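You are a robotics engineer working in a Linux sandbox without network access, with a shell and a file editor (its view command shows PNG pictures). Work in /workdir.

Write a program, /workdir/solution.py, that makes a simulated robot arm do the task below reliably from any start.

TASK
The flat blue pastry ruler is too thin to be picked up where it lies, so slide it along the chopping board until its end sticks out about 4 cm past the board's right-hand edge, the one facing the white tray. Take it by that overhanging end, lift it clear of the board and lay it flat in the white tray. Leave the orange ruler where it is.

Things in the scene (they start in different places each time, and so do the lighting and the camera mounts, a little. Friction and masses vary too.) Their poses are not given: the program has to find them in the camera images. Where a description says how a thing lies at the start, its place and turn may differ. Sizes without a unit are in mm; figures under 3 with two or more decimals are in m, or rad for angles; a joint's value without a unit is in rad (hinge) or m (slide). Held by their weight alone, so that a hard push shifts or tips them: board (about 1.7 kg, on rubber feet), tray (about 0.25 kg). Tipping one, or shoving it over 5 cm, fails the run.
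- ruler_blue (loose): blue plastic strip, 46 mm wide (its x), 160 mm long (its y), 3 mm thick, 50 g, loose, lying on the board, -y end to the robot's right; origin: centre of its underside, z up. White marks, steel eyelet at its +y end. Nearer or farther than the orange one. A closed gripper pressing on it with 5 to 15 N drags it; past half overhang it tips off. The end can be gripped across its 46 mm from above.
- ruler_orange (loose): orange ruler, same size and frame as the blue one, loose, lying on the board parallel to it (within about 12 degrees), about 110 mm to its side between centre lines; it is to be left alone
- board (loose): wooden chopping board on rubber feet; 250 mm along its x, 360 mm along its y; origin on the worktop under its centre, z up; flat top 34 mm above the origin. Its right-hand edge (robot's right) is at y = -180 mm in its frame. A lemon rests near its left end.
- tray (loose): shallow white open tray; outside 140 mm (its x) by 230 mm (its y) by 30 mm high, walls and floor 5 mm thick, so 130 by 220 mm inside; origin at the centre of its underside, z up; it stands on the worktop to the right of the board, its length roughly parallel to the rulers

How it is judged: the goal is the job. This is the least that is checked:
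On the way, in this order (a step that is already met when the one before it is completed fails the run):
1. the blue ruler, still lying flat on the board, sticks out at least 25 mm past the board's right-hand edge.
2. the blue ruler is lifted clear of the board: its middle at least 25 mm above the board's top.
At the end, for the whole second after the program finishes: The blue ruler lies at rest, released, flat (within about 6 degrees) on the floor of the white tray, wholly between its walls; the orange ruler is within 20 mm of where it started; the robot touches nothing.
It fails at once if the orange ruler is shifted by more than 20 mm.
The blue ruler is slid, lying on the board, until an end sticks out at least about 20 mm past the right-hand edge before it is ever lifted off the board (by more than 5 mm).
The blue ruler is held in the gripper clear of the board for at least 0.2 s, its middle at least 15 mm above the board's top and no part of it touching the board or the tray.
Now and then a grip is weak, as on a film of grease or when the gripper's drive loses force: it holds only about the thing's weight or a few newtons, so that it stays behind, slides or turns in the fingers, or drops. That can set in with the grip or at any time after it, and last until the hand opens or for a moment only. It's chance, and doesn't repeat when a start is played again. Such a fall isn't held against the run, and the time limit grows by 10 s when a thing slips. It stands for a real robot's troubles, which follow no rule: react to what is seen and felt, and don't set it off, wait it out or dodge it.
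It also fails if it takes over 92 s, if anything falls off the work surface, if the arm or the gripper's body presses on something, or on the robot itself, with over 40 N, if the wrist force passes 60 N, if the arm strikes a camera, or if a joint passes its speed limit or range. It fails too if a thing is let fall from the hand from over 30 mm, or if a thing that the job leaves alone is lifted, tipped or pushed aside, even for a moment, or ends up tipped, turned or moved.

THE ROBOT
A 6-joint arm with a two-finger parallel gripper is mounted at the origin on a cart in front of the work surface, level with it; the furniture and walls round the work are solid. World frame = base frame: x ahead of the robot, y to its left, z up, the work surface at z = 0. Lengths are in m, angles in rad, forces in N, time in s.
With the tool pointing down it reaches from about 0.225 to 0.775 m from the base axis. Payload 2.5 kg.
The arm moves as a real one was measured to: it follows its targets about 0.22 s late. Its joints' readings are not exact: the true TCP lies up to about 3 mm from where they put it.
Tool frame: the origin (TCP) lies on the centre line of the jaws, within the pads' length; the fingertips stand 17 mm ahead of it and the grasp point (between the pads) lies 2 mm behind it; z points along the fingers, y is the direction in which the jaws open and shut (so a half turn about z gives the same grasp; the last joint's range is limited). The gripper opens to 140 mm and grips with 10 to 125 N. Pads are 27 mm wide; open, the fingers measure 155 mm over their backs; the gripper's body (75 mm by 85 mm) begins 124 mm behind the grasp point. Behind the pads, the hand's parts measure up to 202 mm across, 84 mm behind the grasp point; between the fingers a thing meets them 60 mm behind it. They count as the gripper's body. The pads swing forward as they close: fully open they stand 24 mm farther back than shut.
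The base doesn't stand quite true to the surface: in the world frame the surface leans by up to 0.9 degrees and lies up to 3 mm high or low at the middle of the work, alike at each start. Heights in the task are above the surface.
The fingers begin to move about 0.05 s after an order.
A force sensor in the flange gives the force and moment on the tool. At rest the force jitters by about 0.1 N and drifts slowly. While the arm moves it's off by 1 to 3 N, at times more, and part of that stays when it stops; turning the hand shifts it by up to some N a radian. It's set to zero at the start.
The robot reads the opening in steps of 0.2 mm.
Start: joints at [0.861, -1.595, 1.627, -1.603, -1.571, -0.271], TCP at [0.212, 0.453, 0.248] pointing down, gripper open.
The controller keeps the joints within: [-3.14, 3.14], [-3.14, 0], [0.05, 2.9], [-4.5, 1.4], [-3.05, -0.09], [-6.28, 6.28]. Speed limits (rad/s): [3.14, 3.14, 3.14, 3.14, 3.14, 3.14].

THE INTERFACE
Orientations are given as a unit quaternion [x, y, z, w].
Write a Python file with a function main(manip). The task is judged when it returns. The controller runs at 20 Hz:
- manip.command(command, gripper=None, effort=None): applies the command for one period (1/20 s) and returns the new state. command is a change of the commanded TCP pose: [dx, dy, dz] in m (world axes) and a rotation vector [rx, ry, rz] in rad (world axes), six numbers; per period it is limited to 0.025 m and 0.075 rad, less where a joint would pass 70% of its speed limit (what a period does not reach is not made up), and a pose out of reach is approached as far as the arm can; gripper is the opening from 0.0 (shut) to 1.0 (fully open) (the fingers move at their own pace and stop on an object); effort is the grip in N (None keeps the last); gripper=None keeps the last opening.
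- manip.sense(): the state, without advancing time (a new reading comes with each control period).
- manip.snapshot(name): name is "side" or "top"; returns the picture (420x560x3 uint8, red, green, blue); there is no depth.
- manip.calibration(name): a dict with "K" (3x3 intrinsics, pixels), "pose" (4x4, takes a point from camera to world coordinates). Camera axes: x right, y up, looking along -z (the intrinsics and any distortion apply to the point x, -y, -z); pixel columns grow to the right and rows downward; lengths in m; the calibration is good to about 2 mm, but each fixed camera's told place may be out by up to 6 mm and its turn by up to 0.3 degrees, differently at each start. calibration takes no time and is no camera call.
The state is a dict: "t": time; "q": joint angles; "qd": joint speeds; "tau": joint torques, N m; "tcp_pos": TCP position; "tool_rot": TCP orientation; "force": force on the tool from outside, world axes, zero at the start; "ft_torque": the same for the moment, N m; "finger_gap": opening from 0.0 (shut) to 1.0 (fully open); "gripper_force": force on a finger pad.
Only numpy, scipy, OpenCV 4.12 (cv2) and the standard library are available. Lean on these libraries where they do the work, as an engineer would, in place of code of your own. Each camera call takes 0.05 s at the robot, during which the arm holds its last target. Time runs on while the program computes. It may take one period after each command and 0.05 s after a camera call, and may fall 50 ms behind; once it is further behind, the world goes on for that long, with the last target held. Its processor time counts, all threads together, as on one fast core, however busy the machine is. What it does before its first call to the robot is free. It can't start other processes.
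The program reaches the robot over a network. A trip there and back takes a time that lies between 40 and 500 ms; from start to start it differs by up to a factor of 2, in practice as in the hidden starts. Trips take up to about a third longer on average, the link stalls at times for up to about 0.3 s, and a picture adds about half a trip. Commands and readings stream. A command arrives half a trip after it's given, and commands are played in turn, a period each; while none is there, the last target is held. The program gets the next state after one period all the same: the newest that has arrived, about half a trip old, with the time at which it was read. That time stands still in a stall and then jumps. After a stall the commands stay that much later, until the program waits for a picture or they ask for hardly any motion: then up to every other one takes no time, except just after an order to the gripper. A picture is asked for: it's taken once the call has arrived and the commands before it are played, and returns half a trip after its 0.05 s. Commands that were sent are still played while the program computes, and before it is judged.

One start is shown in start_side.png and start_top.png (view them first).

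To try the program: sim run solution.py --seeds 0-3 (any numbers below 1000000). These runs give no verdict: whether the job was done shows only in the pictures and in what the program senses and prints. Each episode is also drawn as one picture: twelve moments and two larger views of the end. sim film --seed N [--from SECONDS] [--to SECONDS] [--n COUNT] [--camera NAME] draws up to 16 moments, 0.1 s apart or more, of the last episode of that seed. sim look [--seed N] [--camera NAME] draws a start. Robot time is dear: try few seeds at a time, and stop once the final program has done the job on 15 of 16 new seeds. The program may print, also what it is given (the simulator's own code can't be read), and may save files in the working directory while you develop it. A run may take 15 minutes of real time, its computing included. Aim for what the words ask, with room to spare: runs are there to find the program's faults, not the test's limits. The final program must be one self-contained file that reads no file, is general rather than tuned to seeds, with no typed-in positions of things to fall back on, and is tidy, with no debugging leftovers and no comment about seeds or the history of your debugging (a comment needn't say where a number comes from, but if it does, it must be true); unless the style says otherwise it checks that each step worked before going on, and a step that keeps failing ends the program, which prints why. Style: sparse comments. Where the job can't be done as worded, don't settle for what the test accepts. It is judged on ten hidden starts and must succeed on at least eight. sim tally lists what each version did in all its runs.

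View /workdir/start_side.png

View /workdir/start_top.png

```bash
cd /workdir; ls -la; sim --help; sim run --help; sim look --help; sim film --help; python3 -V; nproc
```

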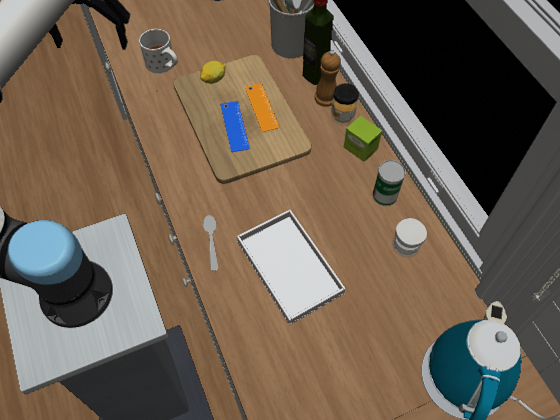

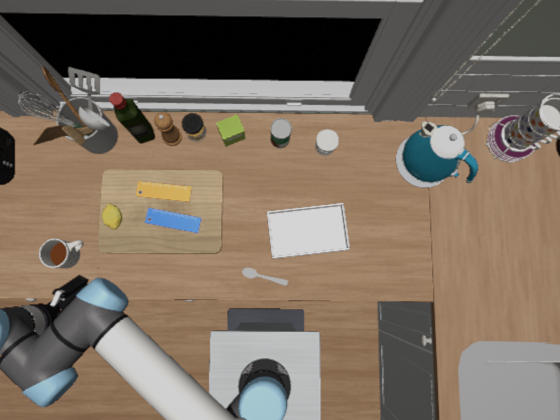

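```text
total 584
drwxr-xr-x  3 agent agent   4096 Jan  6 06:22 .
drwxr-xr-x 23 root  root    4096 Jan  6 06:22 ..
drwxr-xr-x  2 agent agent   4096 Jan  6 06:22 pics
-rw-r--r--  1 agent agent 317244 Jan  1  1970 start_side.png
-rw-r--r--  1 agent agent 262692 Jan  1  1970 start_top.png
usage: sim [-h] {run,look,film,tally} ...

positional arguments:
  {run,look,film,tally}

options:
  -h, --help            show this help message and exit
usage: sim run [-h] [--seeds SEEDS] [--film] program

positional arguments:
  program

options:
  -h, --help     show this help message and exit
  --seeds SEEDS
  --film
usage: sim look [-h] [--seed SEED] [--camera CAMERA]

options:
  -h, --help       show this help message and exit
  --seed SEED
  --camera CAMERA
usage: sim film [-h] [--seed SEED] [--from START] [--to STOP] [--n N]
                [--camera CAMERA]

options:
  -h, --help       show this help message and exit
  --seed SEED
  --from START
  --to STOP
  --n N
  --camera CAMERA
Python 3.13.15
4
```

```bash
cd /workdir; mkdir -p dev; cat > dev/probe.py <<'E'
import numpy as np, cv2, pickle, time, os
def main(manip):
    d={}
    for n in ("top","side"):
        d[n]=manip.snapshot(n); d[n+"_c"]=manip.calibration(n)
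        print(manip.sense()["t"])
    d["top2"]=manip.snapshot("top")
    print(d["top_c"],d["side_c"]); print(manip.sense())
    k=len([f for f in os.listdir("/workdir/dev") if f.startswith("p_")])
    pickle.dump(d,open("/workdir/dev/p_%d_%d.pkl"%(k,int(d["top"].sum())%1000),"wb"))
E
sim run dev/probe.py --seeds 0-1; ls dev pics; for s in 2 3 4; do sim look --seed $s; done; sim tally
```

```text
seed 0: ran (2.43 s)
  peaks (forces smoothed over 0.04 s; joint_speed as a share of its limit): {'wrist_N': 0.02, 'joint_speed': 0.0}
  printed:
    0.2667
    0.6583
    {'K': array([[459.87198227,   0.        , 272.8401572 ],
           [  0.        , 459.87198227, 210.67166934],
           [  0.        ,   0.        ,   1.        ]]), 'pose': array([[ 0.00261922,  0.98675338, -0.16220635,  0.28613457],
           [-0.99998226,  0.00171675, -0.00570359, -0.00364014],
           [-0.00534957,  0.16221841,  0.98674038,  1.35073233],
           [ 0.        ,  0.        ,  0.        ,  1.        ]])} {'K': array([[585.93266587,   0.        , 288.32355742],
           [  0.        , 585.93266587, 201.73617482],
           [  0.        ,   0.        ,   1.        ]]), 'pose': array([[ 0.89427625,  0.38897322, -0.22129125,  0.18898315],
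           [-0.44725384,  0.75993435, -0.47166067, -0.64079208],
           [-0.01529655,  0.5207683 ,  0.85356101,  1.17050925],
           [ 0.        ,  0.        ,  0.        ,  1.        ]])}
    {'t': 1.0083, 'q': array([ 0.8607  , -1.5945  ,  1.6272  , -1.6035  , -1.5708  , -0.271296]), 'qd': array([ 5.05321907e-04, -2.92415583e-04, -1.74972940e-04, -9.59734969e-04,
            1.19978368e-05,  3.23266005e-04]), 'tau': array([ 5.77829027e-02, -2.28860864e+01, -2.36818513e+01, -2.63257633e+00,
           -1.81266391e-02,  9.76276491e-04]), 'tcp_pos': array([0.21242442, 0.45264144, 0.24819886]), 'tool_rot': array([8.44053835e-01, 5.36258449e-01, 2.29087416e-06, 1.22397444e-06]), 'force': array([ 0.06812683, -0.01132288, -0.11109312]), 'ft_torque': array([-0.00387897, -0.00073577,  0.00093727]), 'gripper_force': 0.0, 'finger_gap': 0.9997499999999999}
seed 1: ran (2.38 s)
  peaks (forces smoothed over 0.04 s; joint_speed as a share of its limit): {'wrist_N': 0.02, 'joint_speed': 0.0}
  printed:
    0.25
    0.625
    {'K': array([[459.87198227,   0.        , 272.8401572 ],
           [  0.        , 459.87198227, 210.67166934],
           [  0.        ,   0.        ,   1.        ]]), 'pose': array([[-1.91475875e-02,  9.90260561e-01, -1.37903559e-01,
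             2.85923124e-01],
           [-9.99810466e-01, -1.94502673e-02, -8.47506969e-04,
            -1.42966520e-02],
           [-3.52151381e-03,  1.37861194e-01,  9.90445299e-01,
             1.34616758e+00],
           [ 0.00000000e+00,  0.00000000e+00,  0.00000000e+00,
             1.00000000e+00]])} {'K': array([[585.93266587,   0.        , 288.32355742],
           [  0.        , 585.93266587, 201.73617482],
           [  0.        ,   0.        ,   1.        ]]), 'pose': array([[ 0.90565522,  0.37079642, -0.20566631,  0.20650215],
           [-0.42396753,  0.78464922, -0.45230204, -0.63597558],
           [-0.00633607,  0.49682554,  0.86782731,  1.19379655],
           [ 0.        ,  0.        ,  0.        ,  1.        ]])}
    {'t': 0.9833, 'q': array([ 0.8607  , -1.5945  ,  1.6272  , -1.6035  , -1.5708  , -0.271296]), 'qd': array([ 0.00016688, -0.00024604,  0.00035252, -0.00112348,  0.00081669,
           -0.00083161]), 'tau': array([ 5.40625024e-02, -2.28844462e+01, -2.36894498e+01, -2.62526204e+00,
           -6.02596434e-03, -1.36637365e-03]), 'tcp_pos': array([0.21242442, 0.45264144, 0.24819886]), 'tool_rot': array([8.44053835e-01, 5.36258449e-01, 2.29087416e-06, 1.22397444e-06]), 'force': array([-0.12707498,  0.10258494, -0.04551556]), 'ft_torque': array([ 0.00131392, -0.00438269,  0.00194495]), 'gripper_force': 0.0, 'finger_gap': 0.9997499999999999}
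2 run
dev:
p_0_12.pkl
p_1_68.pkl
probe.py

pics:
picture: /workdir/pics/look_1.png
picture: /workdir/pics/look_2.png
picture: /workdir/pics/look_3.png
version 1, dev/probe.py: 2 runs, on seeds 0-1; peak wrist force 0 N, highest fall 0 mm, largest shift of a thing to be left alone 0 mm
The program as it stands hasn't run.
```

View /workdir/pics/look_1.png

View /workdir/pics/look_2.png

View /workdir/pics/look_3.png

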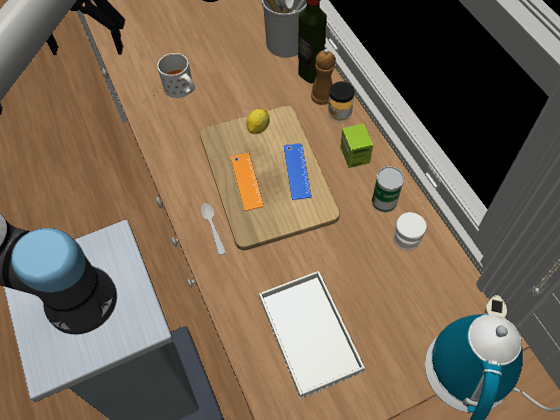

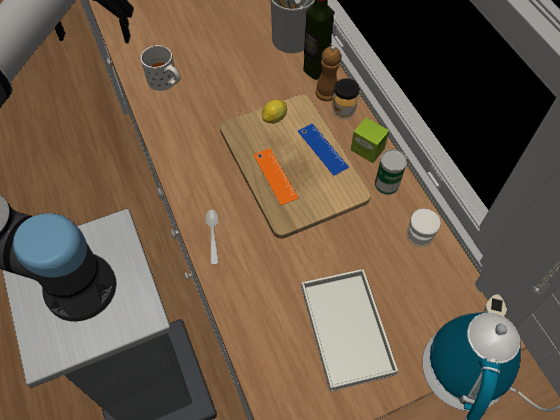

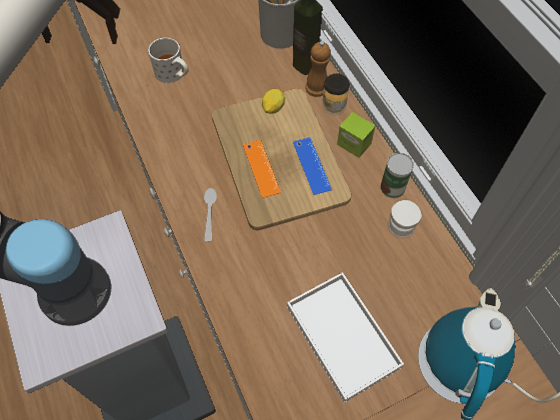

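```bash
cd /workdir; cat > dev/rect.py <<'E'
import numpy as np, cv2, pickle, glob
def proj(c,P):
    T=np.linalg.inv(c["pose"]); p=P@T[:3,:3].T+T[:3,3]; p=p*[1,-1,-1]; u=p@c["K"].T
    return u[...,:2]/u[...,2:]
def rect(img,c,z,xr=(0.25,0.8),yr=(-0.5,0.6),r=0.001):
    X,Y=np.meshgrid(np.arange(xr[1],xr[0],-r),np.arange(yr[1],yr[0],-r),indexing="ij")
    u=proj(c,np.stack([X,Y,0*X+z],-1)).astype(np.float32)
    return cv2.remap(img,u[...,0],u[...,1],cv2.INTER_CUBIC)
if __name__=="__main__":
  for i,f in enumerate(sorted(glob.glob("dev/p_*.pkl"))):
    d=pickle.load(open(f,"rb"))
    print(np.abs(d["top"].astype(int)-d["top2"]).mean())
    cv2.imwrite(f"dev/r{i}.png",np.vstack([rect(d[n],d[n+"_c"],0.034) for n in("top","side")])[...,::-1])
E
python3 dev/rect.py; for s in 2 3 4 5 6 7 8 9 10 11 12 13; do sim look --seed $s --camera top; done; python3 -c "
import cv2,numpy as np
I=[cv2.imread(f'pics/look_{i}.png')[60:330,20:480] for i in range(4,16)]
cv2.imwrite('dev/m.png',np.vstack([np.hstack(I[i:i+3]) for i in range(0,12,3)]))"
```

View /workdir/dev/r0.png

View /workdir/dev/r1.png

View /workdir/dev/m.png

```text
0.5184041950113378
0.5394260204081632
picture: /workdir/pics/look_4.png
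picture: /workdir/pics/look_5.png
picture: /workdir/pics/look_6.png
picture: /workdir/pics/look_7.png
picture: /workdir/pics/look_8.png
picture: /workdir/pics/look_9.png
picture: /workdir/pics/look_10.png
picture: /workdir/pics/look_11.png
picture: /workdir/pics/look_12.png
picture: /workdir/pics/look_13.png
picture: /workdir/pics/look_14.png
picture: /workdir/pics/look_15.png
```

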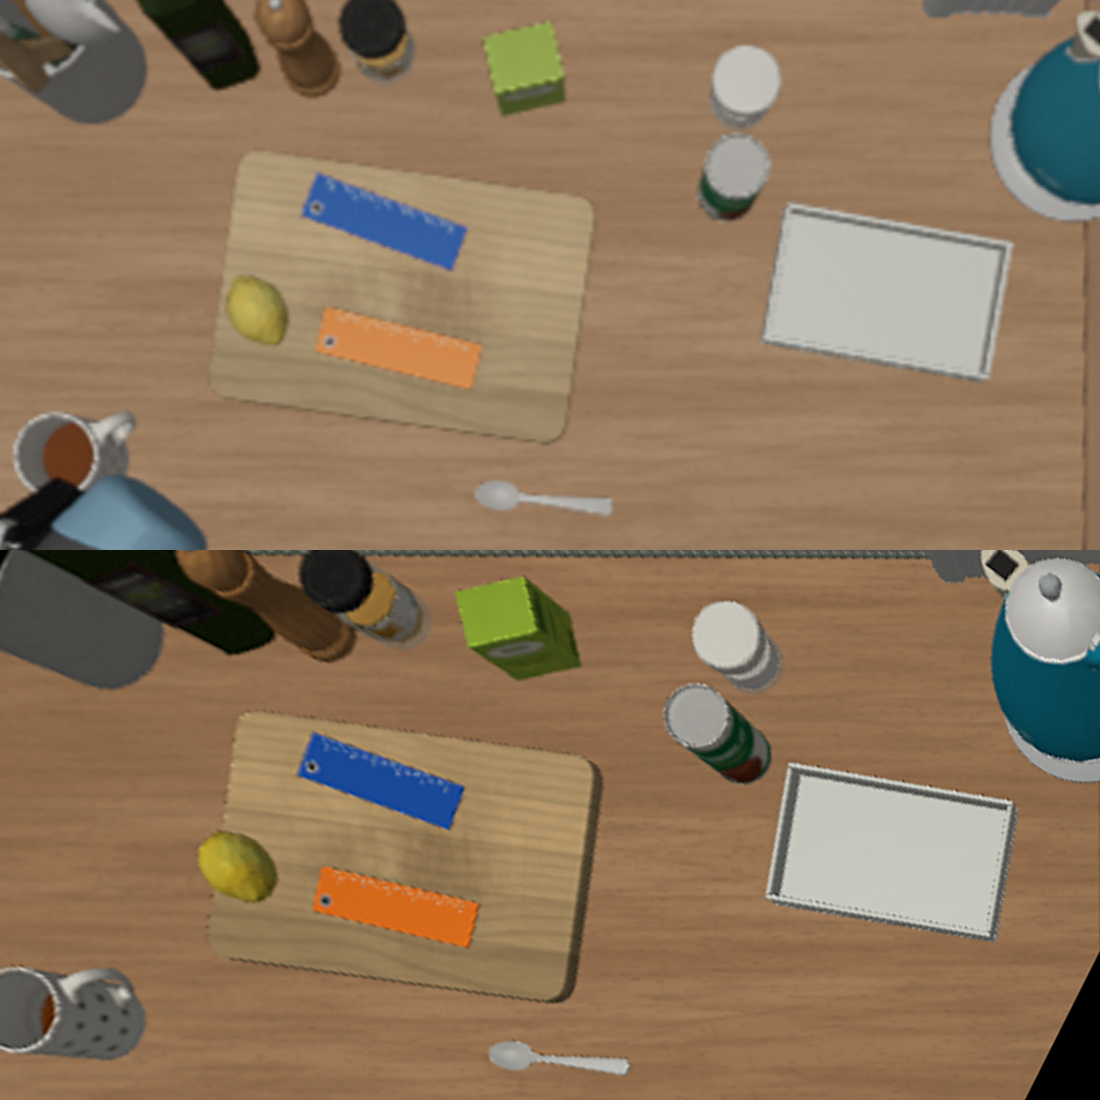

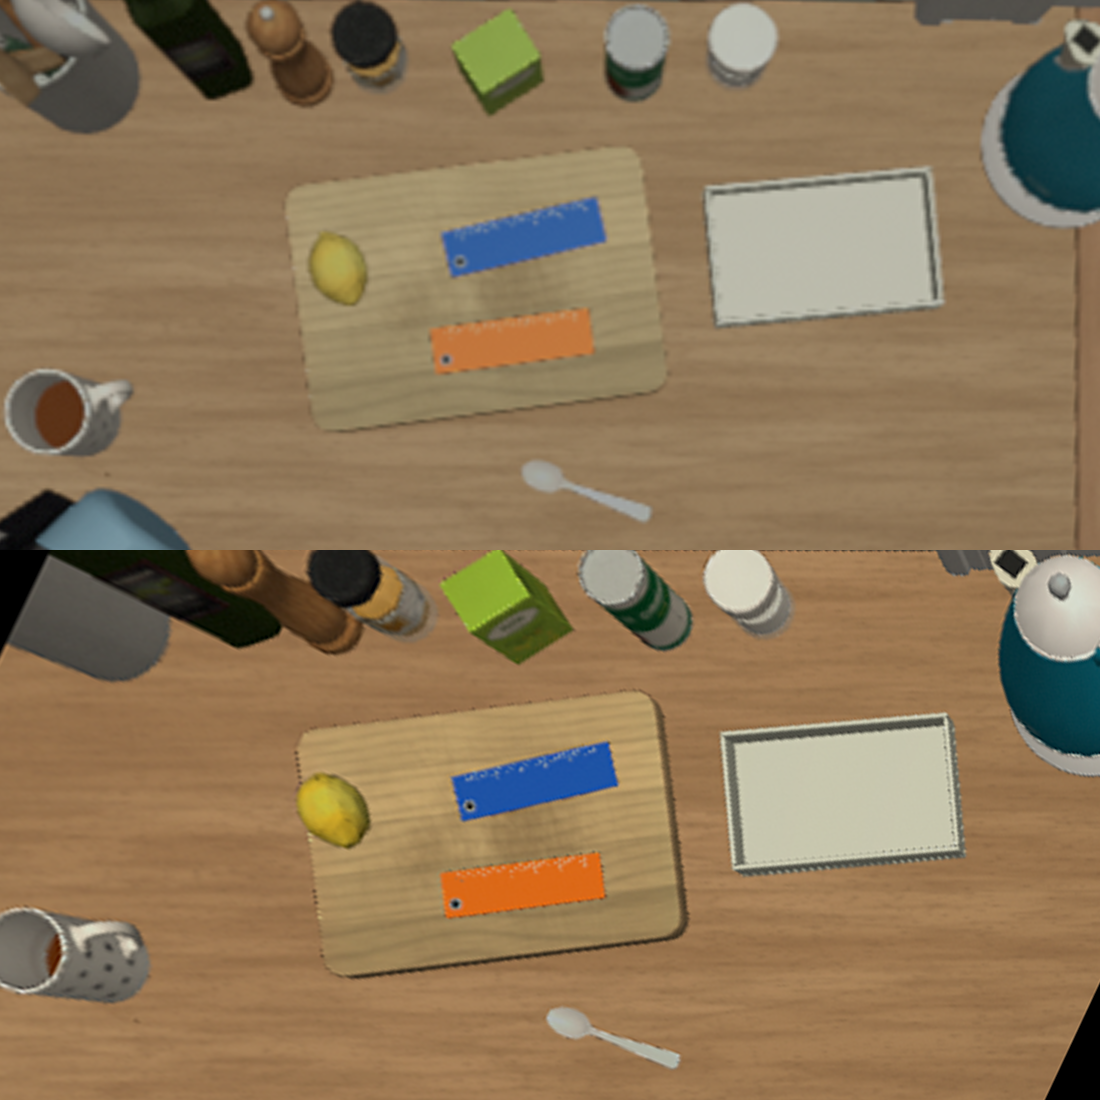

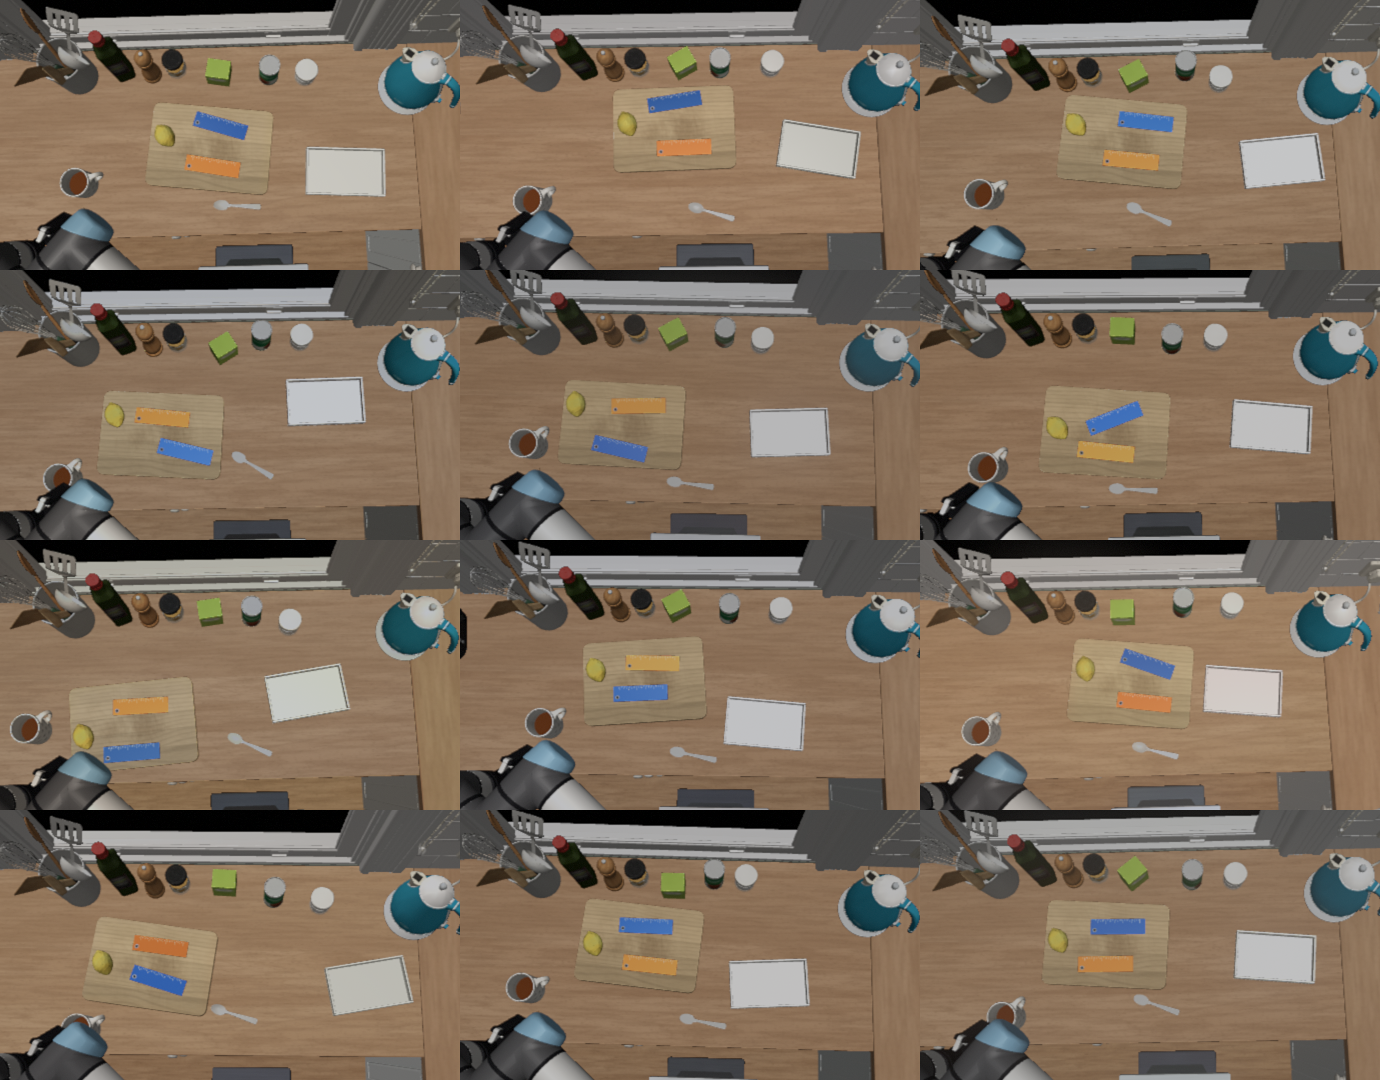

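```bash
cd /workdir; python3 -c "
import cv2,numpy as np,pickle,glob
I=[cv2.imread(f'pics/look_{i}.png')[60:330,20:480] for i in range(4,13)]+[cv2.imread(f'pics/look_{i}.png')[60:330,100:560] for i in range(1,4)]
def h(im):
    H=cv2.cvtColor(cv2.GaussianBlur(im.astype(np.float32)/255,(0,0),0.7),cv2.COLOR_BGR2HSV)[...,0]
    return np.clip((H-15)*8,0,255).astype(np.uint8)
for im in I:
    hsv=cv2.cvtColor(im.astype(np.float32)/255,cv2.COLOR_BGR2HSV)
    m=(hsv[...,0]>208)&(hsv[...,0]<240)&(hsv[...,1]>.4)&(hsv[...,2]>.3)
    print(m.sum(),np.percentile(hsv[m],[10,50,90],axis=0).round(2).tolist())
I=[h(i) for i in I]
cv2.imwrite('dev/m.png',np.vstack([np.hstack(I[i:i+3]) for i in range(0,12,3)]))"
```

View /workdir/dev/m.png

```text
717 [[217.36, 0.5, 0.64], [217.78, 0.64, 0.65], [219.26, 0.66, 0.67]]
707 [[216.57, 0.51, 0.61], [217.06, 0.64, 0.62], [218.87, 0.65, 0.63]]
776 [[214.21, 0.52, 0.71], [214.51, 0.65, 0.72], [216.16, 0.66, 0.73]]
807 [[215.29, 0.5, 0.72], [215.59, 0.62, 0.75], [216.9, 0.64, 0.76]]
778 [[219.59, 0.48, 0.64], [220.1, 0.58, 0.64], [220.85, 0.6, 0.65]]
825 [[216.1, 0.52, 0.73], [216.48, 0.66, 0.73], [218.21, 0.66, 0.73]]
820 [[215.29, 0.47, 0.64], [215.88, 0.59, 0.64], [216.76, 0.61, 0.66]]
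763 [[216.33, 0.49, 0.69], [216.76, 0.6, 0.71], [217.82, 0.62, 0.72]]
686 [[218.9, 0.47, 0.64], [219.33, 0.55, 0.65], [220.25, 0.56, 0.67]]
994 [[218.7, 0.55, 0.79], [219.13, 0.67, 0.81], [219.75, 0.69, 0.83]]
903 [[216.92, 0.65, 0.53], [217.37, 0.83, 0.54], [220.0, 0.86, 0.55]]
1022 [[219.17, 0.58, 0.76], [219.71, 0.71, 0.77], [220.29, 0.72, 0.79]]
```

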